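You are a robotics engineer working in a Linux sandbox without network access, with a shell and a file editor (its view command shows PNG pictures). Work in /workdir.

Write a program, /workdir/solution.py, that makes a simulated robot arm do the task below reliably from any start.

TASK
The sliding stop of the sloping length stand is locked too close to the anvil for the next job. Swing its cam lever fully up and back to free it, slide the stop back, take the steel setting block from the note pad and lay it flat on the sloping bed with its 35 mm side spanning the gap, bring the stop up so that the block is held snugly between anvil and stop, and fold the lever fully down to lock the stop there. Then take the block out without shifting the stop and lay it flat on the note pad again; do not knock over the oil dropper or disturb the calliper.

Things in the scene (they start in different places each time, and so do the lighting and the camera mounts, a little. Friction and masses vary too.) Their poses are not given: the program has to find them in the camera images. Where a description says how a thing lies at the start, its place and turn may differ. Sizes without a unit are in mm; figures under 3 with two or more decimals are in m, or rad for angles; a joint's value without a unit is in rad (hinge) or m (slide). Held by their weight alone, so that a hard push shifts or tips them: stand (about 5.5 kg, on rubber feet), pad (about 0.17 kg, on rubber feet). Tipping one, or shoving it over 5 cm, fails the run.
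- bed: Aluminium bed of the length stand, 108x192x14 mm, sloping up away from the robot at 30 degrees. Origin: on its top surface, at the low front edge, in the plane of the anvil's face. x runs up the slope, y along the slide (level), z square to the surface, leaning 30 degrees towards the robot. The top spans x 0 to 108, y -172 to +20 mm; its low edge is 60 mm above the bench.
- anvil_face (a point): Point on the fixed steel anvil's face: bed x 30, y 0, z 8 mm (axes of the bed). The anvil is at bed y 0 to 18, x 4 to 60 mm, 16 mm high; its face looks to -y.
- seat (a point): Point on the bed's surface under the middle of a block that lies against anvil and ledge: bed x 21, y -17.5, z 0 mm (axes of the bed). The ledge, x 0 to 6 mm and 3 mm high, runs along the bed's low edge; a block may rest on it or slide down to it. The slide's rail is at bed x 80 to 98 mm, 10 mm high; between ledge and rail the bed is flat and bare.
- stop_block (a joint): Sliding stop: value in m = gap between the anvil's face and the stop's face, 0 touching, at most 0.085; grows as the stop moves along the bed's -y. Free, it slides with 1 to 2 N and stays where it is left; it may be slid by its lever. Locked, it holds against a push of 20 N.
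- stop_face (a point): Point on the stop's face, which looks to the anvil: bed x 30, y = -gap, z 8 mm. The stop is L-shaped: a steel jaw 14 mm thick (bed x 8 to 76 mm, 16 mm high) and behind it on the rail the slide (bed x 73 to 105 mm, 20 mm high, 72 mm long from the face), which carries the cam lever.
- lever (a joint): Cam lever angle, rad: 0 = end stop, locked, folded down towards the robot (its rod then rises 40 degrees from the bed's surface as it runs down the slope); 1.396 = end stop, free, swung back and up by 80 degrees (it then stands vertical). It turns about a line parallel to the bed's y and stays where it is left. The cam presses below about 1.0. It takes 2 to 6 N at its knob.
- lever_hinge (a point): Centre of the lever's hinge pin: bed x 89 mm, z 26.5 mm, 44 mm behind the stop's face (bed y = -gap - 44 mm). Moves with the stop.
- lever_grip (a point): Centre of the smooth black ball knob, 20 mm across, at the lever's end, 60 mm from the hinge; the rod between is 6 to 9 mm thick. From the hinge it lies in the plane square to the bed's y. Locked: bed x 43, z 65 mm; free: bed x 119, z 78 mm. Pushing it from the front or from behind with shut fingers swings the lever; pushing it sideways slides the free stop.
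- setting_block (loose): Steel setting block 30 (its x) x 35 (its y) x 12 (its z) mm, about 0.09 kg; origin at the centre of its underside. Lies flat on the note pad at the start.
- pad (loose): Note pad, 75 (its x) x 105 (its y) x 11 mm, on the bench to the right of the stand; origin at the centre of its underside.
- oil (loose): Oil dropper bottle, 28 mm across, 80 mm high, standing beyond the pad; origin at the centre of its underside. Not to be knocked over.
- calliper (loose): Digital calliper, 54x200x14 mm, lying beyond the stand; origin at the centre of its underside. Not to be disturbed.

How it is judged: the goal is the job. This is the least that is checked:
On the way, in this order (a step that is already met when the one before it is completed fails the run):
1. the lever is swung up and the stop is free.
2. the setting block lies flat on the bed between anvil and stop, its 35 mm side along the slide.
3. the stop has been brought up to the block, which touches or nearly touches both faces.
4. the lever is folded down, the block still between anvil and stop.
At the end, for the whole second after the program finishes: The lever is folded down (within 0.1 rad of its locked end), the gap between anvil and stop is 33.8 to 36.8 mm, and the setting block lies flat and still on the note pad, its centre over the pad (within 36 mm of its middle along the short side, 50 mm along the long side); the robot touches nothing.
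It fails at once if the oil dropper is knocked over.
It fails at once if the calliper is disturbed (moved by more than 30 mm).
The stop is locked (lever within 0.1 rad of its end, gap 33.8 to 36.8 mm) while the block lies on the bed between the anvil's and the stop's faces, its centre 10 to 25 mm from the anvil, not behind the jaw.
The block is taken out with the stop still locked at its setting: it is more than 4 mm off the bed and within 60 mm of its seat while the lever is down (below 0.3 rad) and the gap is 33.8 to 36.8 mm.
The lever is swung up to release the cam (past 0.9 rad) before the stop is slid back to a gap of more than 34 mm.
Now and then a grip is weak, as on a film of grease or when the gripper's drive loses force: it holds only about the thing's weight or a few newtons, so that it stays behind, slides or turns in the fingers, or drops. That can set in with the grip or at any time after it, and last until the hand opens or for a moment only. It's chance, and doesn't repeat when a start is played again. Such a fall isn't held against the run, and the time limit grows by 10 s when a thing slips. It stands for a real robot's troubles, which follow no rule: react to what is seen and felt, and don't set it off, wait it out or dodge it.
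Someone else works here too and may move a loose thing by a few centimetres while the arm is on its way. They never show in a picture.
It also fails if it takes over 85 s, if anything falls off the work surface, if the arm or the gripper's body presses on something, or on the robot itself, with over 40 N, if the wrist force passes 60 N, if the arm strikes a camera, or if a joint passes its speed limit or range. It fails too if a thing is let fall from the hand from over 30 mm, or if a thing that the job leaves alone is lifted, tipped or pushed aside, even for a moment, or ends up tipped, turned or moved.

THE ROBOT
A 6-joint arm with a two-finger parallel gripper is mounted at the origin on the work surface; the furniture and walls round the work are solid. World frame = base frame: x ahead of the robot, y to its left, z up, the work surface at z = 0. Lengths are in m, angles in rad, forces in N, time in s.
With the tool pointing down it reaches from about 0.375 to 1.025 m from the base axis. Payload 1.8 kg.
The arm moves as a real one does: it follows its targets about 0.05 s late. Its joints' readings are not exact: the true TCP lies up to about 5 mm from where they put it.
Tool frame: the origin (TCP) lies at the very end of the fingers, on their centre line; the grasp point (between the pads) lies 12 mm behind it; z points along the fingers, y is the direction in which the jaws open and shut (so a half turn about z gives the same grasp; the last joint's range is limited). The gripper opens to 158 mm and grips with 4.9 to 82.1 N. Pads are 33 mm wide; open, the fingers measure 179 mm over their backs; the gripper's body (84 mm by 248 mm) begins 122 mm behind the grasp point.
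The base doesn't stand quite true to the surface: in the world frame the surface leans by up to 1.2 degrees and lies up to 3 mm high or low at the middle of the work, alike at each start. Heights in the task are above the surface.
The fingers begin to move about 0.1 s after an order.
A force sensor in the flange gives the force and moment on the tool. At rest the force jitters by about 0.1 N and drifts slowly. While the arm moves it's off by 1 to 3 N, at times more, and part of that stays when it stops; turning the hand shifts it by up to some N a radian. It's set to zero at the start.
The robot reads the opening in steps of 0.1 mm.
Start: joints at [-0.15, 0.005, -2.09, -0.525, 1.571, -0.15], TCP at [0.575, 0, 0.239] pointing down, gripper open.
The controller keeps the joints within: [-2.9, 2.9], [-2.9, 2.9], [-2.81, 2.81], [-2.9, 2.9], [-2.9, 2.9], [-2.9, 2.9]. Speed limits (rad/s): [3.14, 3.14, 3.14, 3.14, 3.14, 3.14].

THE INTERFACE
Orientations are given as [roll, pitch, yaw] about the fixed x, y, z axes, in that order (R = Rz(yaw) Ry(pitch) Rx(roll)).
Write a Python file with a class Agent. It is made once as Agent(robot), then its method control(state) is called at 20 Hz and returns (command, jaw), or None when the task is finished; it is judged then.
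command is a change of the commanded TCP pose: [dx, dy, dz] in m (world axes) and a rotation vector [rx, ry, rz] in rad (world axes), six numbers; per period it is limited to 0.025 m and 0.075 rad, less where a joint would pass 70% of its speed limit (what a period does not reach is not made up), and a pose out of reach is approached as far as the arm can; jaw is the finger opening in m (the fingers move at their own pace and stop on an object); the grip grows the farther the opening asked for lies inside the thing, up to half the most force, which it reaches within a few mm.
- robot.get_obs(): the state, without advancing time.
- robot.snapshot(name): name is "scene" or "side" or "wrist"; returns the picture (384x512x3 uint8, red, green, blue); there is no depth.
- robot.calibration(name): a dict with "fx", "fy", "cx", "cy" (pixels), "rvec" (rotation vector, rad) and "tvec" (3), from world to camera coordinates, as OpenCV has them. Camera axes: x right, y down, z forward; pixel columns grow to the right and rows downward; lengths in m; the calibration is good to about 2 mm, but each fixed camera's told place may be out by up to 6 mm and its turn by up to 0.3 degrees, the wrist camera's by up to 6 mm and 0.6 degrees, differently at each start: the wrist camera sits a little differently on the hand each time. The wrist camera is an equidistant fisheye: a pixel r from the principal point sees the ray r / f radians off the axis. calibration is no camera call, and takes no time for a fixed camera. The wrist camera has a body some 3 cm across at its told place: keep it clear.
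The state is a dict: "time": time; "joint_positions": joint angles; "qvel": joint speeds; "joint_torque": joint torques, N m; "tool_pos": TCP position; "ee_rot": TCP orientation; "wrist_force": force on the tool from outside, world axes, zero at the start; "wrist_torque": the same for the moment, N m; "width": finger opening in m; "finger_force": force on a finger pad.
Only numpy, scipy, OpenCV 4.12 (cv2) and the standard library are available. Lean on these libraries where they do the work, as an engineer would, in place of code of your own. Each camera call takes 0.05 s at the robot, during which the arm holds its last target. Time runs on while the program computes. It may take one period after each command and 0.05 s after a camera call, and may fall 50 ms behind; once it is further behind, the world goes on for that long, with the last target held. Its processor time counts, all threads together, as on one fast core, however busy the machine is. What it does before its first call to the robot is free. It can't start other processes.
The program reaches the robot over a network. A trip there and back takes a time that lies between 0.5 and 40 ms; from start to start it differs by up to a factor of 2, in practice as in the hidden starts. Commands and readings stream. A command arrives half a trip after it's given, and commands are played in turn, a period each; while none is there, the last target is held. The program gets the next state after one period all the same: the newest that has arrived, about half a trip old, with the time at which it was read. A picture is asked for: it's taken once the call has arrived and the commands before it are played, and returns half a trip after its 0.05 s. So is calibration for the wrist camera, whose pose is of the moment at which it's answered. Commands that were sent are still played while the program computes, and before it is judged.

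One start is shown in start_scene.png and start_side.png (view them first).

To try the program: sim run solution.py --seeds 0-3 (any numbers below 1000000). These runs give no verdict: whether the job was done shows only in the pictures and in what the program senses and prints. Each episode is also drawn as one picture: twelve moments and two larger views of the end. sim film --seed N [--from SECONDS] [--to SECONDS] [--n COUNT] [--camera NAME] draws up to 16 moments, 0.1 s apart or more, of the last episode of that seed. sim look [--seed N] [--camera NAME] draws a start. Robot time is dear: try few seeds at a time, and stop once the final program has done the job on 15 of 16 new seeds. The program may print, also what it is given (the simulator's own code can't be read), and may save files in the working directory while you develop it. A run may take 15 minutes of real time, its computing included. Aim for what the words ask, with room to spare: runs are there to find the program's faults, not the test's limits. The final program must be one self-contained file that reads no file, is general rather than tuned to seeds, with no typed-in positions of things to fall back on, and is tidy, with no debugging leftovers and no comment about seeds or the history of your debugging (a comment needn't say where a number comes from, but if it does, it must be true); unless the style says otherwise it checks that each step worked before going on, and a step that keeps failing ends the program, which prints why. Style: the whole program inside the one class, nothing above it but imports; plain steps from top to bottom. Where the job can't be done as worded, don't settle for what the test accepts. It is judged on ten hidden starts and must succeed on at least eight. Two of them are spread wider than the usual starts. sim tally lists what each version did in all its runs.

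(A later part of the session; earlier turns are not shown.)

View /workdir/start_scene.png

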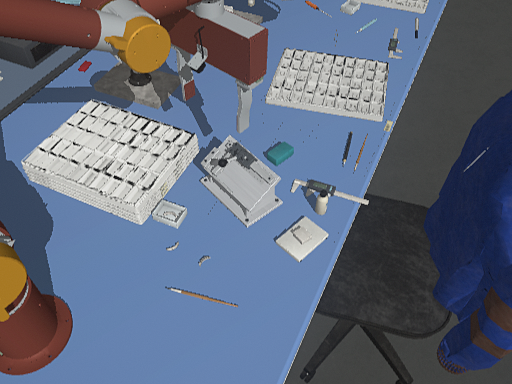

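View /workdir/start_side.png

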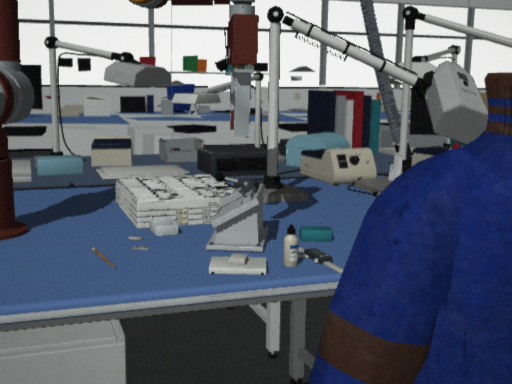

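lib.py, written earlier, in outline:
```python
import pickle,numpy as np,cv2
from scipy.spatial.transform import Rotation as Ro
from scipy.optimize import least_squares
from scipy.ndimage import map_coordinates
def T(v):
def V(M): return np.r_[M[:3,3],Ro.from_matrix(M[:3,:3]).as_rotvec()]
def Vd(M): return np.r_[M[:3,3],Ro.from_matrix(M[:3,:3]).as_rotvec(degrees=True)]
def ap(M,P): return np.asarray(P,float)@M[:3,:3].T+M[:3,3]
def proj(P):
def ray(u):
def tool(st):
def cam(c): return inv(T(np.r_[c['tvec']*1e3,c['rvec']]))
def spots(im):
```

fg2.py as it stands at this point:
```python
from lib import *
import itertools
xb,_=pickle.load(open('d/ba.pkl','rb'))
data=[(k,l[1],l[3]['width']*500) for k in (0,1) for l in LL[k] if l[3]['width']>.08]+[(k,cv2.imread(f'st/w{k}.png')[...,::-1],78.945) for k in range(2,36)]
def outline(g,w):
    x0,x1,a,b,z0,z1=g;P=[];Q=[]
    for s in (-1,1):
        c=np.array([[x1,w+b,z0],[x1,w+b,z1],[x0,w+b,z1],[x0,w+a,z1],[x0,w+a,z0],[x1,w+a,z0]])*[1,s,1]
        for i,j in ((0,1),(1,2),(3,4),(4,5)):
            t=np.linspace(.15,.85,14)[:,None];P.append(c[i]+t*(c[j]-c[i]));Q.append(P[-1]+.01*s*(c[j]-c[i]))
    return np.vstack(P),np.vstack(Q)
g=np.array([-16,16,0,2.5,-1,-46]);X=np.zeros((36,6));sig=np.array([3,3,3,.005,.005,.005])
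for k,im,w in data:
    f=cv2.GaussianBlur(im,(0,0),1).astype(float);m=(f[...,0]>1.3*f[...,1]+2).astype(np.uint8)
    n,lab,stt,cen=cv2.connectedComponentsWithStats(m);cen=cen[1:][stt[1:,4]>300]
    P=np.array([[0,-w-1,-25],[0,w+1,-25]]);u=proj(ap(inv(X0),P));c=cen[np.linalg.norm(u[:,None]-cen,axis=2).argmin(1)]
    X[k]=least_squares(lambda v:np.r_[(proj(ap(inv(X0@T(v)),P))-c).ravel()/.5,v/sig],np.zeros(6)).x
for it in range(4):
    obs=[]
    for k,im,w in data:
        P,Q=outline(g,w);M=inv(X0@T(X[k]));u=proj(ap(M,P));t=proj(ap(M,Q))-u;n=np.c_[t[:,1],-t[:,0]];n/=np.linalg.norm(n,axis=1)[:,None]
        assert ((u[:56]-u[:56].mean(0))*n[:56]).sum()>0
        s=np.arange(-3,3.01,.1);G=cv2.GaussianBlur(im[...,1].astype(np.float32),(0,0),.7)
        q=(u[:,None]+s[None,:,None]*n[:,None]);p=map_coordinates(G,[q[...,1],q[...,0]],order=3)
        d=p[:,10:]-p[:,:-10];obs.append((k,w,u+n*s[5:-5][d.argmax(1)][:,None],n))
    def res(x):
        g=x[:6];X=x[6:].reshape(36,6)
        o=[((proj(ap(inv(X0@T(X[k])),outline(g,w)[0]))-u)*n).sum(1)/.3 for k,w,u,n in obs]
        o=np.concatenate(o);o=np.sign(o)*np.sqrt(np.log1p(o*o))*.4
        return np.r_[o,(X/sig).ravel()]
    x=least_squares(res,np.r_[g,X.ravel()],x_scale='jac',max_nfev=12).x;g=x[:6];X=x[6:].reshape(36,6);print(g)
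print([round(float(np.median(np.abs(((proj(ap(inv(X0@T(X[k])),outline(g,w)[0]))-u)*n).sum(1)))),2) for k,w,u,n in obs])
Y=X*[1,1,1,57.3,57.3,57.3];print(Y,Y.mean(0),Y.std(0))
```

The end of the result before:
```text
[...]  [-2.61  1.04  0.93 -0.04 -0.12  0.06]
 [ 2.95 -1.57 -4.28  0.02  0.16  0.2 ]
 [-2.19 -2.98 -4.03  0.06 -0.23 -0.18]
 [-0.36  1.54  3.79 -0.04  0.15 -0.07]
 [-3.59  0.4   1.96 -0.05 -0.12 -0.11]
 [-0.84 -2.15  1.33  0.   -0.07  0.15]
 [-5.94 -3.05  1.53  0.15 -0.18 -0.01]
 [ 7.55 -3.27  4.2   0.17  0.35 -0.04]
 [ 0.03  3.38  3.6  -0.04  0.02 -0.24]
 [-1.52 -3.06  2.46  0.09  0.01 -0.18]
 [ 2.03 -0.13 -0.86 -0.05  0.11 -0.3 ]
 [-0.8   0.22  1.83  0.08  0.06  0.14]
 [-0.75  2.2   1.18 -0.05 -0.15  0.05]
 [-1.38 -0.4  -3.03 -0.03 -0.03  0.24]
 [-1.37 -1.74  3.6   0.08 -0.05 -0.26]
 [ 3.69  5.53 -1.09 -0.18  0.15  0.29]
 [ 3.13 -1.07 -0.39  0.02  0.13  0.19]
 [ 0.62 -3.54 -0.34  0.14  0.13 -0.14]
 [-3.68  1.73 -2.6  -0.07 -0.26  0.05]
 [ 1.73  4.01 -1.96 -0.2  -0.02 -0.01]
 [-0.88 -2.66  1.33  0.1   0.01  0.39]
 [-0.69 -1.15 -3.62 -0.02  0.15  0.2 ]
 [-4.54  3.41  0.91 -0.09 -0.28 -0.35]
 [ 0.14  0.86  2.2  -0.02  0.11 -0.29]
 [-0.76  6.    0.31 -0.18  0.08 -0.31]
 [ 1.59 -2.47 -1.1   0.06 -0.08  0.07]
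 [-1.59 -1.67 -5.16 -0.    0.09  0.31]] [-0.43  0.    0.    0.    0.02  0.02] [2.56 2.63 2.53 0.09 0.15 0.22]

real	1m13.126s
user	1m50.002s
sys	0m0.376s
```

```bash
cd /workdir; cat > head.txt <<'E'
from types import SimpleNamespace

import cv2
import numpy as np
from numpy.linalg import inv, norm
from scipy.ndimage import map_coordinates
from scipy.optimize import least_squares
from scipy.spatial.transform import Rotation


class Agent:
    """Sets the stop of the length stand to the setting block; run() lists the steps.

    Lengths are in mm, angles in rad, forces in N. Poses are 4x4 matrices.
    """

    SLOPE = np.radians(30)
    FREE = 1.396  # lever angle at its upper end stop
    OPEN_GAP = 48.0  # gap that leaves room to lay the block in
    PAD = (75.0, 105.0, 11.0)
    BLOCK = (30.0, 35.0, 12.0)
    TIP_HEIGHT = 4.2  # fingertips above the block's underside, so that they clear the ledge
    # Dark screw heads on the anvil, the rail and the base plate, in the bed's axes.
    SCREWS = np.array([[46, 9, 16.8], [18, 9, 16.8], [89, -10, 10.8], [89, -160, 10.8],
                       [-22.5, 11, -40.4], [-22.5, -161, -40.4], [61.7, 11, -90], [61.7, -161, -90]])
E
cat > vision.txt <<'E'

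    # ---------------------------------------------------------------- seeing

    def look(self):
        """Take a wrist picture, together with the hand's pose."""
        image = self.robot.snapshot("wrist").astype(np.float32)
        self.read(self.robot.get_obs())
        red, blue = image[..., 0], image[..., 2]
        off_bench = np.clip(1.6 - 10 * (blue - red) / (blue + red + 10), 0, 1)
        return SimpleNamespace(image=image, hand=self.hand, width=self.width,
                               light=np.log(image.mean(axis=2) + 10), off_bench=off_bench)

    def calibrate_camera(self, view):
        """Correct the camera's place on the hand from the outlines of the two red finger pads."""
        told = self.mount
        spread = np.array([3, 3, 3, 0.005, 0.005, 0.005])
        face, back = view.width / 2 + 0.25, view.width / 2 + 2.65
        corners = np.array([[14.8, back, -3], [14.8, back, -45.7], [-14.8, back, -45.7],
                            [-14.8, face, -45.7], [-14.8, face, -3], [14.8, face, -3]])
        points, along = [], []
        for side in (-1, 1):
            for a, b in corners[[[0, 1], [1, 2], [3, 4], [4, 5]]] * [1, side, 1]:
                points += [a + t * (b - a) for t in np.linspace(0.15, 0.85, 14)]
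                along += [0.01 * side * (b - a)] * 14
        points = np.array(points)

        def pixels(change, spots=points):
            return self.to_pixels(self.apply(inv(told @ self.pose(change[:3], change[3:])), spots))

        change = np.zeros(6)
        outward = (pixels(change, points + along) - pixels(change)) @ [[0, -1], [1, 0]]
        outward /= norm(outward, axis=1, keepdims=True)

        # Roughly: shift each outline until it has red inside it and none outside.
        smooth = cv2.GaussianBlur(view.image, (0, 0), 0.7)
        redness = np.clip((smooth[..., 0] - smooth[..., 1]) / (smooth[..., 1] + 10), 0, 0.4)
        shifts = np.mgrid[-22:23, -22:23].reshape(2, -1).T
        tried = pixels(change) + shifts[:, None]
        score = self.sample(redness, tried - 2 * outward) - self.sample(redness, tried + 2 * outward)
        best = score.reshape(len(shifts), 2, -1).sum(axis=2).argmax(axis=0)
        seen = pixels(change) + np.repeat(shifts[best], len(points) // 2, axis=0)
        change = least_squares(lambda c: np.r_[(pixels(c) - seen).ravel() / 4, c / spread], change).x

        # Finely: pull the outlines onto the steepest step from dark to light.
        offsets = np.arange(-2.5, 2.51, 0.1)
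        for _ in range(2):
            across = pixels(change)[:, None] + offsets[:, None] * outward[:, None]
            rise = (self.sample(smooth[..., 1], across + outward[:, None] / 2, order=3)
                    - self.sample(smooth[..., 1], across - outward[:, None] / 2, order=3))
            seen = across[np.arange(len(points)), rise.argmax(axis=1)]
            miss = ((pixels(change) - seen) * outward).sum(axis=1)
            weight = 1.3 / np.hypot(1, miss / (0.1 + 2 * np.median(abs(miss))))
            change = least_squares(
                lambda c: np.r_[weight * ((pixels(c) - seen) * outward).sum(axis=1), c / spread], change).x
        if np.median(abs(miss)) > 0.8:
            raise RuntimeError("the finger pads cannot be made out in the wrist picture")
        self.mount = told @ self.pose(change[:3], change[3:])

    def find_stand(self, view):
        """Search the bench under the camera for the stand's outline, then for its screws."""
        foot_to_bed = self.pose((0, 0, 60), (0, -self.SLOPE, 0))
        top = self.rim(foot_to_bed @ self.pose((54, -76, 0)), 108, 192, 7)
        plate = self.rim(self.pose((49, -75, 12)), 114, 188, 7)
        points, weights = np.vstack([top[0], plate[0]]), np.r_[top[1], plate[1]]
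        below = self.pose((*view.hand[:2, 3], 0))
        spots = cv2.GaussianBlur(np.minimum(self.dark_spots(view), 0.7), (0, 0), 1.2)
        rough = self.match(view, view.off_bench, below, points, weights, (150, 170, 0.7), (10, 10, 0.1), 4)
        fine = [self.match(view, spots, foot, self.apply(foot_to_bed, self.SCREWS), np.ones(8),
                           (18, 18, 0.15), (1.5, 1.5, 0.015))[0] for _, foot in rough]
        self.bed = max(fine, key=lambda found: found[0])[1] @ foot_to_bed
        return self.refine_stand(view, 5)

    def refine_stand(self, view, least):
        """Fit the bed's pose to the screw heads; tell whether at least so many agree."""
        spots = self.dark_spots(view)
        peaks = (spots == cv2.dilate(spots, np.ones((5, 5)))) & (spots > 0.22)
        row, col = np.argwhere(peaks[1:-1, 1:-1]).T + 1

        def summit(before, here, after):
            return (before - after) / (2 * (before - 2 * here + after) - 1e-9)

        found = np.c_[col + summit(*(spots[row, col + k] for k in (-1, 0, 1))),
                      row + summit(*(spots[row + k, col] for k in (-1, 0, 1)))]

        def pixels(change):
            return self.project(view, self.bed @ self.pose(change[:3], change[3:]), self.SCREWS)

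        change = np.zeros(6)
        apart = found - pixels(change)[:, None]
        shifts = np.vstack([[0, 0], apart[norm(apart, axis=2) < 10]])
        shift = min(shifts, key=lambda s: np.minimum(norm(apart - s, axis=2).min(axis=1), 4).sum())
        spread = np.array([3, 3, 3, 0.008, 0.008, 0.015])
        for radius in (4, 2, 1):
            distance = norm(found - shift - pixels(change)[:, None], axis=2)
            near = distance.min(axis=1) < radius
            seen, shift = found[distance.argmin(axis=1)], 0
            change = least_squares(lambda c: np.r_[(pixels(c) - seen)[near].ravel() / 0.2, c / spread],
                                   change, loss="soft_l1", x_scale=spread).x
        if near.sum() >= least:
            self.bed = self.bed @ self.pose(change[:3], change[3:])
        return near.sum() >= least

    def see_lever(self, view):
        """Return the gap and the lever's angle at which a dark ball best fits the picture."""
        gap, angle = np.mgrid[0:86:0.5, -0.1:1.55:0.02].reshape(2, -1)
        centre = self.apply(inv(view.hand @ self.mount) @ self.bed, self.knob(gap, angle))
        radius = self.focal[0] * 10 / norm(centre, axis=1)[:, None, None]
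        turn = np.linspace(0, 2 * np.pi, 16, endpoint=False)
        ring, middle = np.c_[np.cos(turn), np.sin(turn)], self.to_pixels(centre)[:, None]
        light = cv2.GaussianBlur(view.light, (0, 0), 0.8)
        inside = self.sample(light, middle + (radius - 1.2) * ring)
        outside = self.sample(light, middle + (radius + 1.2) * ring)
        best = (np.tanh(2 * (outside - inside)) - 0.3 * inside).mean(axis=1).argmax()
        return gap[best], angle[best]

    def see_pad(self, view, around, reach):
        """Return the pose of the pad's top if it lies within reach of a pose at that height."""
        rim = self.rim(np.eye(4), *self.PAD[:2], 5)
        pale = view.off_bench * np.clip(view.light - 3.5, 0, 1)
        pad = self.match(view, pale, around, *rim, (reach, reach, 1.56), (7, 7, 0.12))[0][1]
        rim = self.rim(np.eye(4), *self.PAD[:2], 2.5)
        score, pad = self.match(view, pale, pad, *rim, (7, 7, 0.12), (1, 1, 0.02))[0]
        return pad if score > 0.45 else None

    def see_block(self, view, surface, half_size, around, reach):
        """Return the score and pose of the best fit of a block lying on a rectangular surface."""
        eye = self.apply(inv(surface), (view.hand @ self.mount)[:3, 3])
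        start = self.apply(inv(surface), around[:3, 3])[:2]
        scale, margin = 2, max(reach) + 36

        # A plan view at the height of the block's top, in which its foot is shifted towards the camera.
        plan = np.moveaxis(np.mgrid[-margin:margin:1 / scale, -margin:margin:1 / scale][::-1], 0, -1) + start
        top = np.dstack([plan, np.full(plan.shape[:2], self.BLOCK[2])])
        light = self.sample(view.light, self.project(view, surface, top))
        beneath = eye[:2] + (plan - eye[:2]) * eye[2] / (eye[2] - self.BLOCK[2])
        on_surface = (abs(beneath) < np.subtract(half_size, 2)).all(axis=2).astype(np.float32)

        def best_at(turn, centre, span):
            axes = np.array([[np.cos(turn), -np.sin(turn)], [np.sin(turn), np.cos(turn)]])
            span, border = int(span * scale), 32 * scale
            half = span + border
            warp = np.c_[axes, (centre - start + margin) * scale - axes @ [half, half]]
            turned, valid = (cv2.warpAffine(picture, warp, (2 * half + 1,) * 2, borderMode=cv2.BORDER_REPLICATE,
                                            flags=cv2.INTER_LINEAR | cv2.WARP_INVERSE_MAP)
                             for picture in (light, on_surface))
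            foot = np.clip((eye[:2] - centre) @ axes * self.BLOCK[2] / eye[2], -10, 10)
            score = (self.edge_score(turned, valid, self.BLOCK[:2], foot, scale, border)
                     + self.edge_score(turned.T, valid.T, self.BLOCK[1::-1], foot[::-1], scale, border).T)
            places = centre + np.moveaxis(np.mgrid[-span:span + 1, -span:span + 1][::-1], 0, -1) @ axes.T / scale
            score[(abs(places - start) > reach).any(axis=2)] = -np.inf
            best = np.unravel_index(score.argmax(), score.shape)
            return score[best], turn, places[best]

        rough = sorted((best_at(turn, start, max(reach)) for turn in np.radians(np.arange(0, 180, 5))),
                       key=lambda fit: -fit[0])
        _, turn, place = rough[0]
        score, turn, place = max((best_at(turn + quarter + extra, place, 5) for quarter in (0, np.pi / 2)
                                  for extra in np.radians(np.arange(-4, 4.1, 0.5))), key=lambda fit: fit[0])
        return score, surface @ self.pose((*place, 0), (0, 0, turn))

    @staticmethod
    def edge_score(light, valid, size, foot, scale, border):
        """For each place in a plan view, rate the evidence for the block's left and right sides.

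        A side turned to the camera must show as a dark band. A side turned away may show as the edge
        of a shadow, as a faint step, or not at all. No edge may run on past the corners.
        """
        def run(evidence, x, y, length):
            total = cv2.blur(evidence, (1, int(length * scale) | 1)) * length
            row, col = border + round(y * scale), border + round(x * scale)
            return total[row:row - 2 * border, col:col - 2 * border]

        slope = cv2.Sobel(cv2.GaussianBlur(light, (0, 0), 0.8, sigmaY=1.6), -1, 1, 0, ksize=1) * valid
        score = -0.5 * run(cv2.blur(abs(slope) / (abs(slope) + 0.05), (int(size[0] - 5) * scale, 1)),
                           0, 0, size[1] - 5)
        for side in (-1, 1):
            fall, rise = np.maximum(-side * slope, 0), np.maximum(side * slope, 0)
            faint = rise / (rise + 0.03) / (1 + (rise / 0.07) ** 4)
            fall, rise = fall / (fall + 0.05), rise / (rise + 0.05)
            x, shown = side * size[0] / 2, np.clip(side * foot[0] - 0.5, 0, 1)
            edge = fall + np.float32(1 - shown) * faint
            score = score + (1 + shown) * run(edge, x, 0, size[1]) - 0.6 * shown * size[1]
            score = score + 0.5 * shown * run(rise, x + foot[0], foot[1], size[1])
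            for end in (-1, 1):
                score = score - run(edge, x, end * (size[1] / 2 + 4), 6)
        return score / 130

    def match(self, view, picture, frame, points, weights, reach, step, count=1):
        """Slide and turn weighted points in a frame's plane; return the best distinct (score, pose)s."""
        xs, ys, turns = (np.arange(-r, r + s / 2, s) for r, s in zip(reach, step))
        shifts = np.stack(np.meshgrid(xs, ys, [0]), axis=-1).reshape(-1, 3)
        scores = np.array([
            self.sample(picture, self.project(view, frame, self.apply(self.pose(turn=(0, 0, turn)), points)
                                              + shifts[:, None])) @ weights for turn in turns])
        found = []
        for _ in range(count):
            turn, place = np.unravel_index(scores.argmax(), scores.shape)
            found.append((scores[turn, place], frame @ self.pose(shifts[place], (0, 0, turns[turn]))))
            scores[:, norm(shifts - shifts[place], axis=1) < 2 * step[0]] = -np.inf
        return found

    def rim(self, frame, length, width, margin):
        """Points just inside (positive weight) and just outside (negative weight) a rectangle."""
        points, weights = [], []
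        for side in (-1, 1):
            for share in (-0.4, -0.14, 0.14, 0.4):
                for out in (-1, 1):
                    points += [(side * (length / 2 + out * margin), share * width, 0),
                               (share * length, side * (width / 2 + out * margin), 0)]
                    weights += [-out / 16] * 2
        return self.apply(frame, points), np.array(weights)

    @staticmethod
    def dark_spots(view):
        disc = cv2.getStructuringElement(cv2.MORPH_ELLIPSE, (11, 11))
        hollows = cv2.morphologyEx(cv2.GaussianBlur(view.light, (0, 0), 0.7), cv2.MORPH_BLACKHAT, disc)
        return cv2.GaussianBlur(hollows, (0, 0), 1.3)

    # ---------------------------------------------------------------- geometry

    @staticmethod
    def knob(gap, angle):
        """Centre of the lever's knob in the bed's axes."""
        rise = np.radians(40) + angle
        return np.stack([89 - 60 * np.cos(rise), -44 - gap, 26.5 + 60 * np.sin(rise)], axis=-1)

    def project(self, view, frame, points):
        return self.to_pixels(self.apply(inv(view.hand @ self.mount) @ frame, points))

    def to_pixels(self, points):
        """Equidistant fisheye projection of points in the camera's axes."""
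        off_axis = np.hypot(points[..., :1], points[..., 1:2]) + 1e-9
        return self.centre + self.focal * points[..., :2] * (np.arctan2(off_axis, points[..., 2:]) / off_axis)

    @staticmethod
    def sample(picture, pixels, order=1):
        return map_coordinates(picture, [pixels[..., 1], pixels[..., 0]], order=order, mode="nearest")

    @staticmethod
    def pose(shift=(0, 0, 0), turn=(0, 0, 0)):
        matrix = np.eye(4)
        matrix[:3, :3], matrix[:3, 3] = Rotation.from_rotvec(turn).as_matrix(), shift
        return matrix

    @staticmethod
    def apply(pose, points):
        return np.asarray(points) @ pose[:3, :3].T + pose[:3, 3]
E
cat > tv.py <<'E'
from lib import *
import time
exec(open('head.txt').read()+open('vision.txt').read())
class Fake(Agent):
    def __init__(s): s.focal=np.array([F,F]);s.centre=C;s.mount=X0.copy();s.robot=s
    def snapshot(s,n): return s.im
    def get_obs(s): return s.st
    def read(s,st): s.hand=tool(st);s.width=st['width']*1e3
    def view(s,im,st): s.im=im;s.st=st;return s.look()
def box(a,v,fr,sx,sy,z): return a.project(v,fr,[[sx*i/2,sy*j/2,z] for i,j in((1,1),(1,-1),(-1,-1),(-1,1))])
def crop(a,v,b,txt,h=40,k=4):
    u=box(a,v,b,30,35,12);o=(u.mean(0)-h).astype(int)
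    im=cv2.copyMakeBorder(v.image.astype(np.uint8),99,99,99,99,0)[o[1]+99:o[1]+99+2*h,o[0]+99:o[0]+99+2*h,::-1]
    z=cv2.resize(im,None,fx=k,fy=k,interpolation=cv2.INTER_CUBIC)
    for q in (u-o+.5)*k: cv2.circle(z,tuple(int(c) for c in q),2,(0,0,255),-1)
    return cv2.putText(z,txt,(3,15),0,.5,(0,160,0),2)
def tile(im,n,f):
    while len(im)%n: im.append(im[0]*0)
    cv2.imwrite(f,np.vstack([np.hstack(im[i:i+n]) for i in range(0,len(im),n)]))
if __name__=='__main__':
  out=[]
  for k in range(36):
    a=Fake();v=a.view(cv2.imread(f'st/w{k}.png')[...,::-1],LL[0][0][3]);t=[time.process_time()]
    a.calibrate_camera(v);t.append(time.process_time());ok=a.find_stand(v);t.append(time.process_time());g=a.see_lever(v);t.append(time.process_time())
    foot=a.bed@inv(a.pose((0,0,60),(0,-a.SLOPE,0)))
    pad=a.see_pad(v,foot@a.pose((30,-290,11)),105);t.append(time.process_time())
    s=''
    if pad is not None:
        sc,b=a.see_block(v,pad,(37.5,52.5),pad,(30,45));t.append(time.process_time());out.append(crop(a,v,b,f'{k} {sc:.2f}'))
        s=f'{Vd(inv(foot)@pad)[[0,1,5]].round()} {Vd(inv(foot)@b)[[0,1,5]].round()}'
    print(k,V(inv(X0)@a.mount)[:3].round(1),ok,Vd(foot).round(1),np.array(g),s)
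    if k<2:
        print(np.diff(t))
        for l in LL[k][1:6]:
            v=a.view(l[1],l[3]);print('  ',a.refine_stand(v,4),Vd(a.bed),np.array(a.see_lever(v)))
        for l in LL[k][6:]:
            v=a.view(l[1],l[3]);p=a.see_pad(v,pad,49);sc,b=a.see_block(v,p,(37.5,52.5),p,(30,45));print('  ',Vd(p),sc,Vd(b));out.append(crop(a,v,b,f'{k}{l[0]} {sc:.2f}'))
  tile(out,8,'m.png')
E
export OMP_NUM_THREADS=1 OPENBLAS_NUM_THREADS=1; python3 tv.py
```

View /workdir/m.png

```text
0 [-2.3 -2.5  0.5] True [493.   20.7   6.    1.3  -0.   -1.7] [19.   -0.04] [  26. -309.  -80.] [  29. -307.    2.]
[0.06 0.22 0.03 0.09 0.63]
   True [494.5   18.66  66.54   0.89 -30.26  -2.01] [18.   -0.08]
   True [494.15  17.13  66.81   1.09 -30.28  -1.76] [19.5   0.06]
   True [493.36  17.27  66.3    1.25 -30.06  -1.8 ] [17.5   0.04]
   True [493.62  18.1   66.76   1.37 -29.94  -2.05] [18.5 -0.1]
   True [494.77  18.91  65.89   1.19 -30.41  -1.87] [19.    0.02]
   [ 515.49 -294.93    9.67    1.15    0.91  -81.91] 0.672093878285243 [ 519.67 -289.58    9.8     1.34   -0.06    0.09]
   [ 515.49 -294.93    9.67    1.15    0.91  -81.91] 0.7600299565264812 [ 519.17 -289.55    9.8     1.34   -0.06    0.09]
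   [ 513.65 -296.2     9.64    1.14    0.92  -83.06] 0.6577557548759675 [ 516.48 -291.1     9.76    1.34   -0.06   -0.06]
   [ 513.79 -297.19    9.61    1.14    0.92  -83.06] 0.571823826201602 [ 518.12 -292.02    9.74    1.34   -0.06   -0.06]
1 [ 2.8 -1.6 -0.5] True [496.2 -28.3   4.5   1.   -0.   -9.8] [19.5  -0.04] [  -2. -300.   95.] [ -16. -303.  155.]
[0.05 0.18 0.03 0.09 0.65]
   True [497.59 -29.74  65.19  -1.63 -30.05  -9.84] [19.   -0.08]
   True [497.59 -30.83  65.35  -1.38 -29.65  -9.8 ] [19.    0.06]
   True [497.97 -30.63  64.64  -1.23 -30.08  -9.8 ] [17.5   0.04]
   True [497.01 -30.03  65.67  -1.1  -29.89  -9.93] [18.    0.08]
   True [497.48 -28.5   64.78  -1.02 -29.98  -9.73] [19.5   0.04]
   [ 447.52 -322.08   10.56    0.67   -0.81   85.36] 0.36418122956838145 [ 432.51 -324.47   10.49    0.21   -1.26  145.86]
   [ 448.52 -322.16   10.56    0.67   -0.82   86.5 ] 0.5152100167886191 [ 432.99 -323.88   10.5     0.21   -1.26  146.  ]
   [ 447.28 -325.07   10.51    0.67   -0.81   85.36] 0.5556498415195026 [ 431.72 -326.48   10.45    0.21   -1.26  145.86]
   [ 447.28 -325.07   10.51    0.67   -0.81   85.36] 0.6834053372709521 [ 431.85 -327.17   10.44    0.21   -1.26  145.86]
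2 [-1.4 -2.8 -2.5] True [521.4  18.8   4.9   0.9  -0.  -19.1] [15.   -0.04] [  84. -312.  -73.] [  70. -317.   60.]
3 [-1.4  0.5  2. ] True [465.6 -31.6   5.6   0.9   0.4 -16.2] [22.5  -0.04] [  47. -307.  -77.] [  33. -308.   92.]
4 [-0.6  2.8 -4.6] True [489.9  27.    5.8   0.8   0.5 -15.6] [24.  0.] [  51. -283.  -74.] [  65. -276.  -45.]
5 [-2.3  5.2 -1.7] True [491.3 -15.5   6.2   1.    0.6 -19.2] [11.5  -0.04] [ 136. -269.  -73.] [ 113. -263.  101.]
6 [-2.5 -0.3  3.7] True [534.3 -17.8   4.5   1.2   0.  -12. ] [22.   -0.06] [ -14. -335.  -89.] [ -20. -347.   71.]
7 [ 1.1 -0.   0.6] True [478.  -13.9   5.2   0.9   0.1   0.9] [23.5  -0.04] [  -0. -321.   84.] [ -18. -322.   93.]
8 [ 1.1 -0.7  0.1] True [525.8 -32.6   4.5   0.8   0.2 -10.8] [13.   -0.08] [  17. -306.  -87.] [  27. -315.   63.]
9 [-2.7  1.1  0.7] True [502.9   0.3   5.1   1.   -0.5   3.3] [10.5  -0.02] [ -37. -319.   76.] [ -47. -312. -134.]
10 [ 3.  -1.6 -4.2] True [480.3 -11.9   5.3   1.1  -0.1   1.4] [17.5  -0.04] [  34. -263.   89.] [  52. -261.  172.]
11 [-2.2 -2.9 -4. ] True [509.3  32.4   6.6   0.8   0.1 -16.9] [25.5  -0.04] [  99. -316.  -70.] [  88. -320.   88.]
12 [-0.4  1.5  3.8] True [506.1 -36.7   4.3   1.2   0.6 -17.6] [25.5  -0.04] [ 106. -289.  -81.] [ 111. -298.  -81.]
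13 [-3.6  0.4  2. ] True [497.9   2.6   3.8   1.   -0.1 -20.3] [25.5  -0.04] 
14 [-2.1 -1.6 -0. ] True [493.8  -9.4   5.1   0.9   0.   -1.8] [18.   -0.04] [   3. -294.  -85.] [   6. -287.   79.]
15 [4.  0.4 3.2] True [474.1   9.5   6.1   1.    0.4 -11.6] [18.   -0.02] [  76. -267.  -77.] [  73. -272.  -39.]
16 [ 0.3 -2.5  1.4] True [495.3 -61.4   4.3   0.9  -0.    1.6] [11.   -0.04] [  12. -276.   81.] [  -0. -287. -107.]
17 [0.  3.4 3.6] True [467.3 -33.3   5.4   0.9   0.1  -4.7] [22.   -0.02] [ -17. -308.   84.] [ -44. -308. -177.]
18 [-1.5 -3.1  2.5] True [500.   23.1   5.1   1.1  -0.2  -5.6] [17.5  -0.02] [ -39. -319.  -73.] [ -59. -329.  -37.]
19 [ 2.1 -0.1 -0.8] True [490.7  -2.4   4.4   1.2  -0.3  -6.6] [15.5  -0.02] [  70. -291.  -86.] [  58. -293.  -24.]
20 [-0.7  0.2  1.9] True [428.4 -72.5   5.    1.4   0.1   5. ] [21.5  0. ] [ -22. -268.   79.] [  -5. -267. -130.]
21 [-0.8  2.2  1.2] True [570.4  36.3   5.4   0.9  -0.8 -17.5] [26.  -0.1] [  82. -334.  -61.] [  92. -330.    8.]
22 [-1.3 -0.4 -3. ] True [514.3  14.4   5.3   0.8  -0.3   1.3] [11.5  -0.04] [  -2. -318.   88.] [ -21. -321.  153.]
23 [-1.3 -1.7  3.6] True [516.1  34.9   5.8   1.    0.2 -14.7] [21.5  -0.04] [  49. -332.  -87.] [  26. -325.   86.]
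24 [ 3.8  5.6 -1.1] True [551.3  20.4   4.8   1.   -0.5 -18.2] [23.   -0.08] [  90. -291.  -62.] [  86. -288.  -57.]
25 [ 3.2 -1.2 -0.5] True [462.8 -24.    4.5   1.3  -0.2  -0. ] [12.   -0.04] [  -1. -275.   86.] [   0. -279.  149.]
26 [ 0.4 -3.6 -0.3] True [527.1  -5.3   5.2   1.3   0.3 -16.3] [20.   -0.06] [  12. -319.  -63.] [   4. -320.  109.]
27 [-3.6  1.7 -2.5] True [514.   27.2   5.2   0.8  -0.1 -15.2] [15.5  -0.04] [  78. -316.  -66.] [  88. -315.   33.]
28 [ 1.7  4.  -1.9] True [498.4  -2.    5.2   0.9  -0.3   4.1] [19.   -0.06] [  31. -293.   93.] [   8. -306. -105.]
29 [-0.9 -2.7  1.4] True [500.9 -54.1   3.8   1.5  -0.2 -10.7] [12.5  -0.06] [  26. -273.  -69.] [  18. -268.   10.]
30 [-0.9 -1.2 -3.6] True [523.   12.2   4.7   1.4  -0.3 -17.7] [17.   -0.04] [  68. -335.  -64.] [  69. -337.  -59.]
31 [-4.6  3.4  0.9] True [504.5 -18.3   4.5   0.9   0.4 -15.9] [27.   -0.04] [  25. -285.  -70.] [  21. -290.  -60.]
32 [-0.1  0.8  2.2] True [522.2   6.5   5.3   1.5   0.2  -3.3] [24.   -0.04] [  -4. -336.  -85.] [ -10. -329.   88.]
33 [-1.   6.   0.3] True [504.3 -35.7   3.7   1.1  -0.1  -6.4] [14.5  -0.04] [  17. -299.   88.] [  10. -304.  104.]
34 [ 1.6 -2.5 -1. ] True [503.6  13.3   5.4   0.9  -0.4   2.8] [18.5  -0.06] [  29. -301.  -87.] [  25. -306.  -61.]
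35 [-1.6 -1.7 -5.2] True [478.2 -55.2   3.9   1.2  -0.1   3.1] [1.  1.5] [  47. -262.  -84.] [  42. -261.   76.]
```

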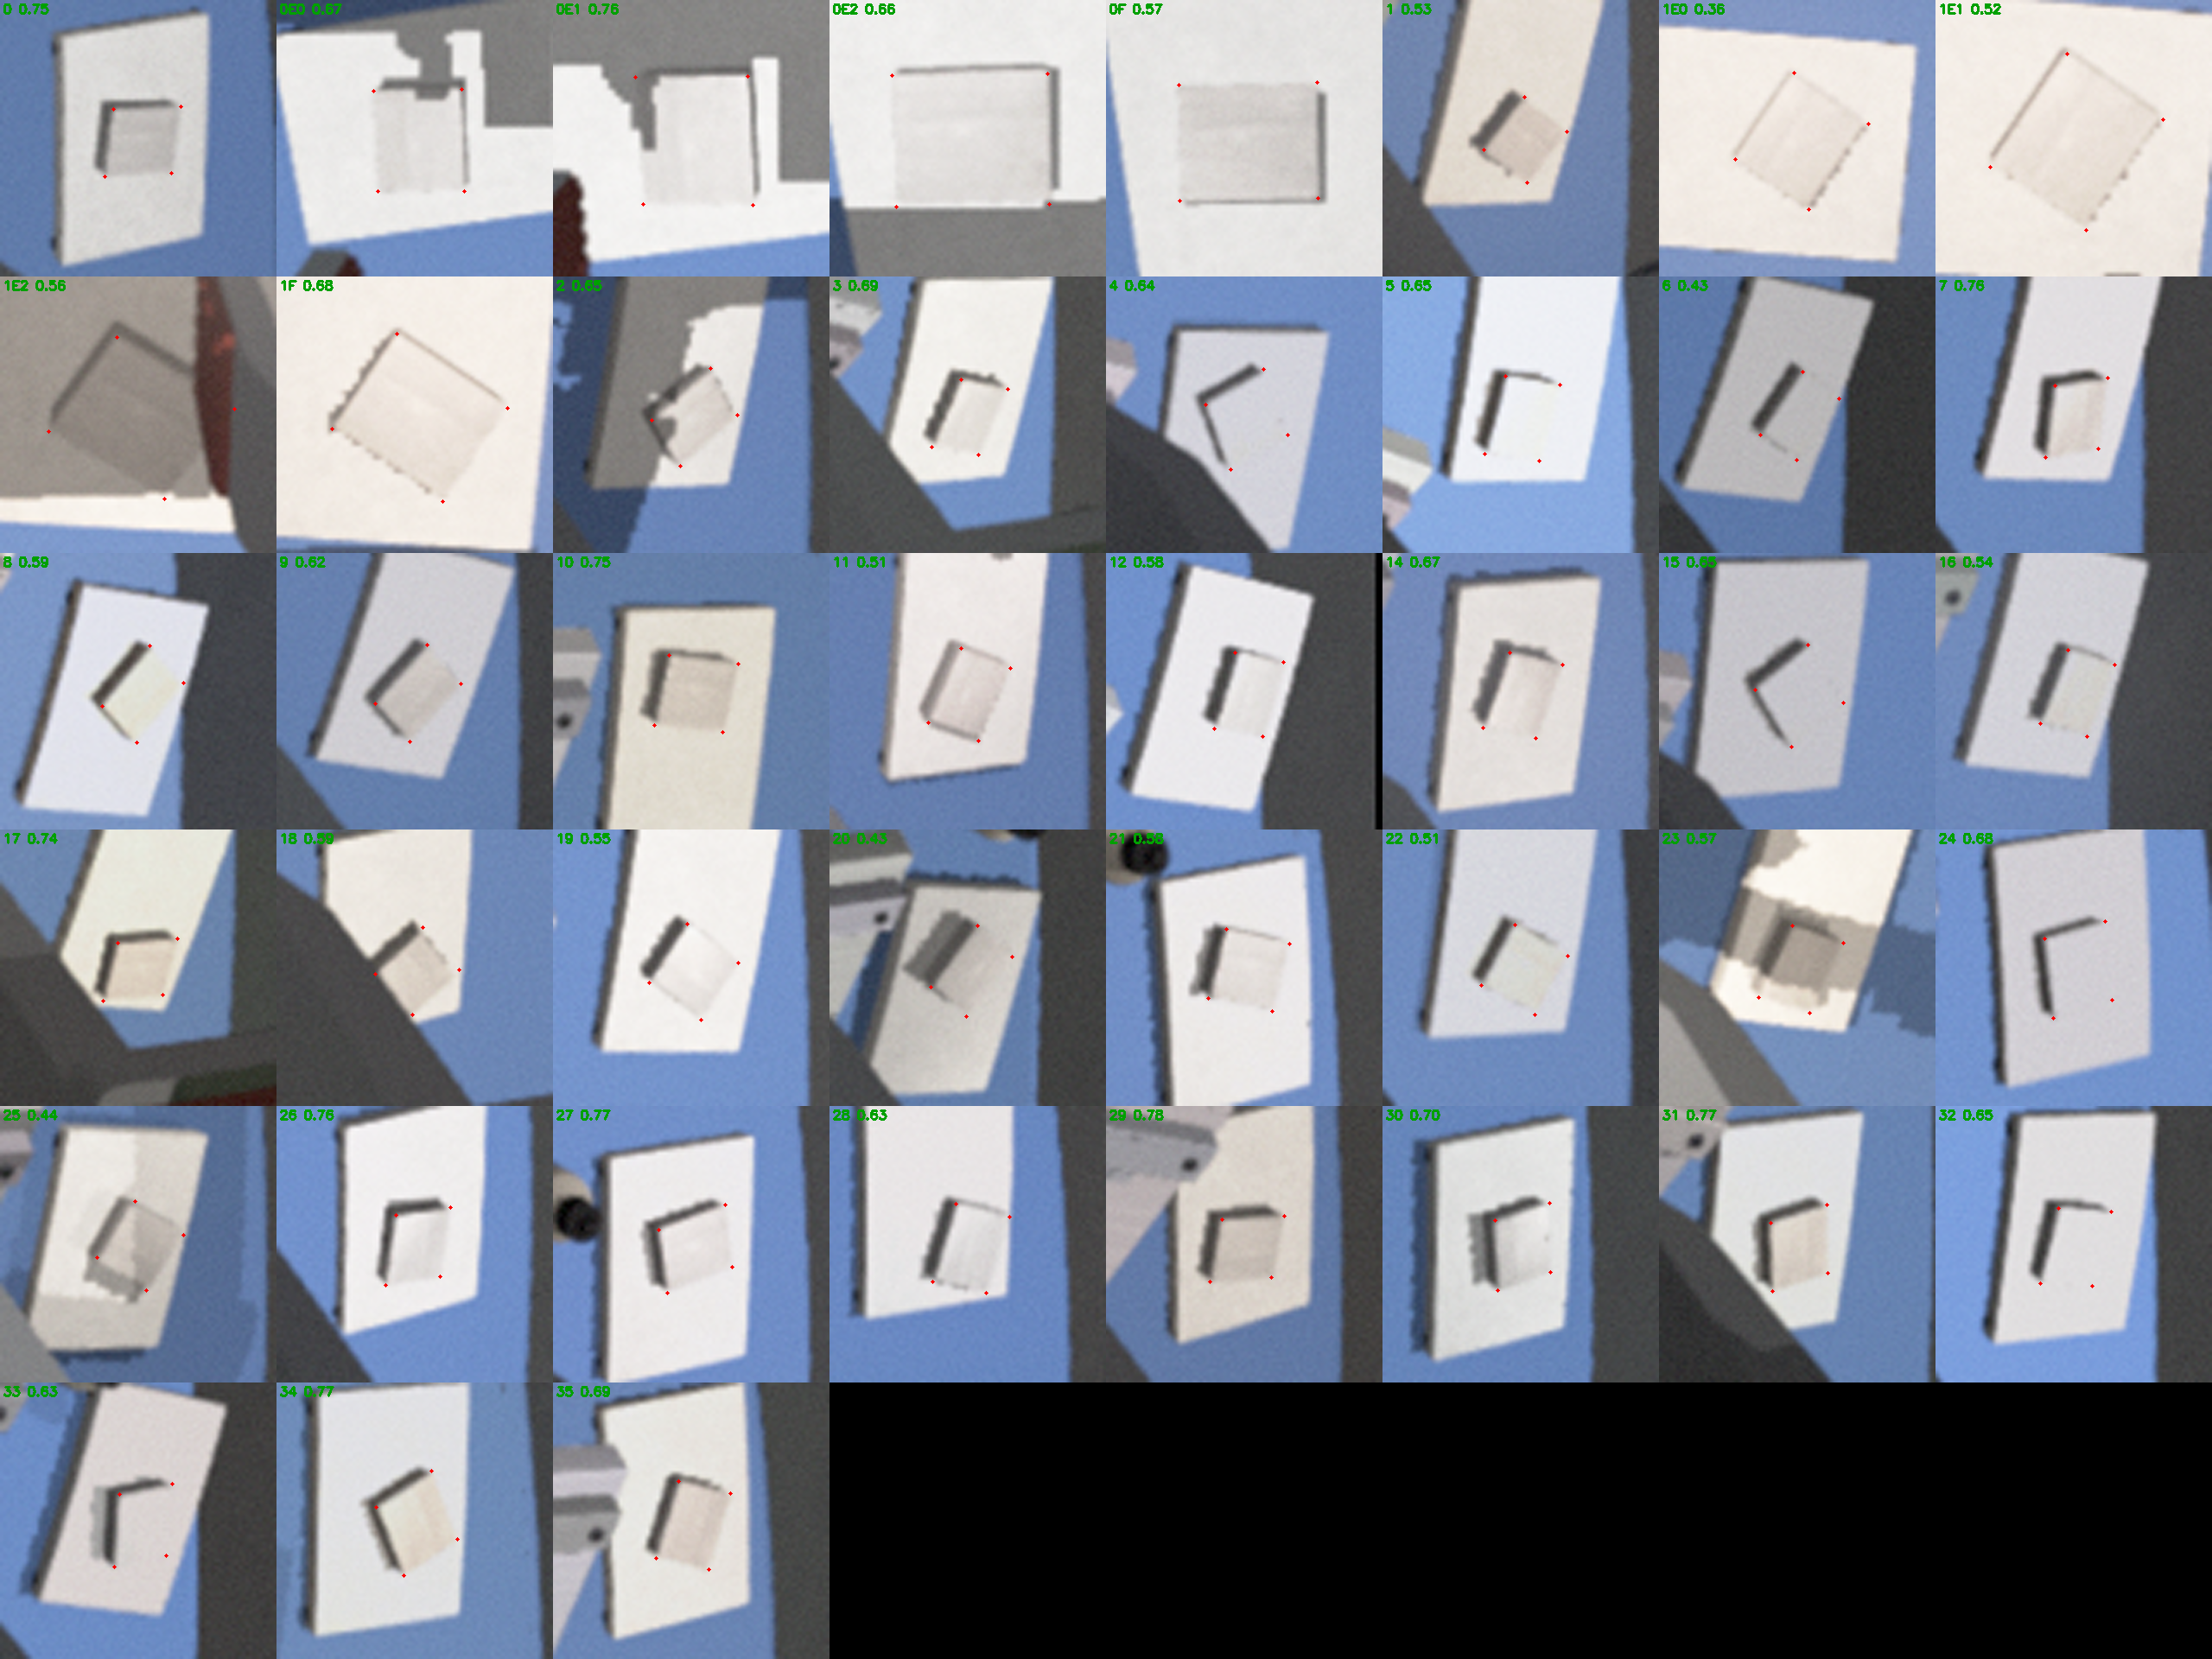

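```bash
cd /workdir; cat > kin.txt <<'E'

    def grip_pose(self, lean, flip=0.0):
        """The hand's pose on the block, in the block's axes, leaning towards +y about the jaws' axis.

        A leaning hand holds the block by the corners of its pads. These fit between anvil and stop with
        room to spare, and the arm need not fold as far. Without the flip the camera is on the -y side.
        """
        depth = 16 - self.TIP_HEIGHT
        corner = (min(depth / np.tan(lean + 1e-9), 33 * np.cos(lean)) - depth * np.tan(lean)) / 2
        return (self.pose((0, corner, self.TIP_HEIGHT), (-lean, 0, 0)) @ self.pose((0, -16.5, 0))
                @ self.downward((0, 0, 0), flip - np.pi / 2))

    def downward(self, place, yaw, tilt=0.0):
        """A hand pose that points down, turned by yaw, then tipped forward by tilt."""
        return self.pose(place, Rotation.from_euler("xzy", (np.pi, yaw, -tilt)).as_rotvec())

    @staticmethod
    def joints(hand):
        """Joint angles for a hand pose, in the posture that the arm starts in."""
        upper, fore = 451.7, 423.0
        axis = hand[:3, 2]
        wrist = hand[:3, 3] - 305.3 * axis
        base = np.arctan2(wrist[1], wrist[0]) - np.arcsin(86.2 / max(norm(wrist[:2]), 87))
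        ahead, left = np.array([np.cos(base), np.sin(base), 0]), np.array([-np.sin(base), np.cos(base), 0])
        pitch = np.arctan2(axis @ ahead, -axis[2])
        link = ahead * np.cos(pitch) + [0, 0, np.sin(pitch)]
        out, up = (wrist - 200 * link) @ ahead, wrist[2] - 200 * link[2] - 304.1
        fold = np.arccos(np.clip((out ** 2 + up ** 2 - upper ** 2 - fore ** 2) / (2 * upper * fore), -1, 1))
        shoulder = np.arctan2(out, up) - np.arctan2(fore * np.sin(fold), upper + fore * np.cos(fold))
        return np.array([base, shoulder, -fold, np.pi / 2 - pitch - shoulder - fold,
                         np.pi / 2 + np.arcsin(axis @ left), np.arctan2(-hand[:3, 1] @ link, hand[:3, 0] @ link)])
E
cat > tk.py <<'E'
from lib import *
exec(open('head.txt').read()+open('vision.txt').read()+open('kin.txt').read())
a=Agent()
print(max(abs(a.joints(tool(l[3]))-l[3]['joint_positions']).max() for l in LL[0]))
for x,y,w in [(428,-72,5),(428,30,-22),(463,-24,0),(466,-32,-16),(478,-55,3),(493,20,-2),(500,-54,-10),(520,0,0),(570,36,-17)]:
    bed=a.pose((x,y,5),(.017,0,np.radians(w)))@a.pose((0,0,60),(0,-a.SLOPE,0))
    print(x,y,w,*[np.array([a.joints(bed@a.pose((21,-20,h))@a.grip_pose(np.radians(l)))[2] for l in (0,10,20,30,35,40)]) for h in (0,25)],a.joints(bed@a.pose((21,-20,0))@a.grip_pose(.6)))
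E
python3 tk.py; sim film --seed 1 --from 2 --to 12 --n 6 --camera side
```

```text
0.00011790836729197451
428 -72 5 [-2.87 -2.86 -2.82 -2.78 -2.75 -2.72] [-2.91 -2.91 -2.88 -2.83 -2.8  -2.77] [-0.1   1.07 -2.75 -2.86  1.09  1.4 ]
428 30 -22 [-2.86 -2.82 -2.76 -2.69 -2.64 -2.58] [-2.91 -2.86 -2.79 -2.7  -2.65 -2.59] [ 0.29  0.33 -2.65 -1.37  0.81  2.42]
463 -24 0 [-2.8  -2.78 -2.75 -2.71 -2.69 -2.66] [-2.85 -2.83 -2.8  -2.76 -2.73 -2.71] [ 0.08  0.82 -2.69 -2.41  0.95  1.67]
466 -32 -16 [-2.79 -2.76 -2.72 -2.67 -2.64 -2.61] [-2.83 -2.8  -2.76 -2.71 -2.68 -2.64] [ 0.11  0.57 -2.65 -1.87  0.84  2.05]
478 -55 3 [-2.76 -2.75 -2.72 -2.68 -2.65 -2.63] [-2.8  -2.79 -2.77 -2.73 -2.7  -2.68] [-0.03  0.88 -2.66 -2.53  1.03  1.5 ]
493 20 -2 [-2.73 -2.71 -2.67 -2.63 -2.61 -2.58] [-2.77 -2.75 -2.72 -2.67 -2.65 -2.62] [ 0.19  0.68 -2.61 -2.09  0.89  1.84]
500 -54 -10 [-2.71 -2.69 -2.65 -2.61 -2.59 -2.56] [-2.75 -2.73 -2.7  -2.65 -2.63 -2.6 ] [ 0.04  0.69 -2.59 -2.08  0.89  1.82]
520 0 0 [-2.67 -2.65 -2.62 -2.58 -2.56 -2.53] [-2.71 -2.7  -2.66 -2.62 -2.6  -2.58] [ 0.13  0.73 -2.56 -2.16  0.93  1.72]
570 36 -17 [-2.54 -2.5  -2.45 -2.39 -2.35 -2.31] [-2.58 -2.54 -2.48 -2.42 -2.38 -2.33] [ 0.22  0.53 -2.36 -1.43  0.82  2.21]
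picture: /workdir/pics/part_0_1.png
```

View /workdir/pics/part_0_1.png

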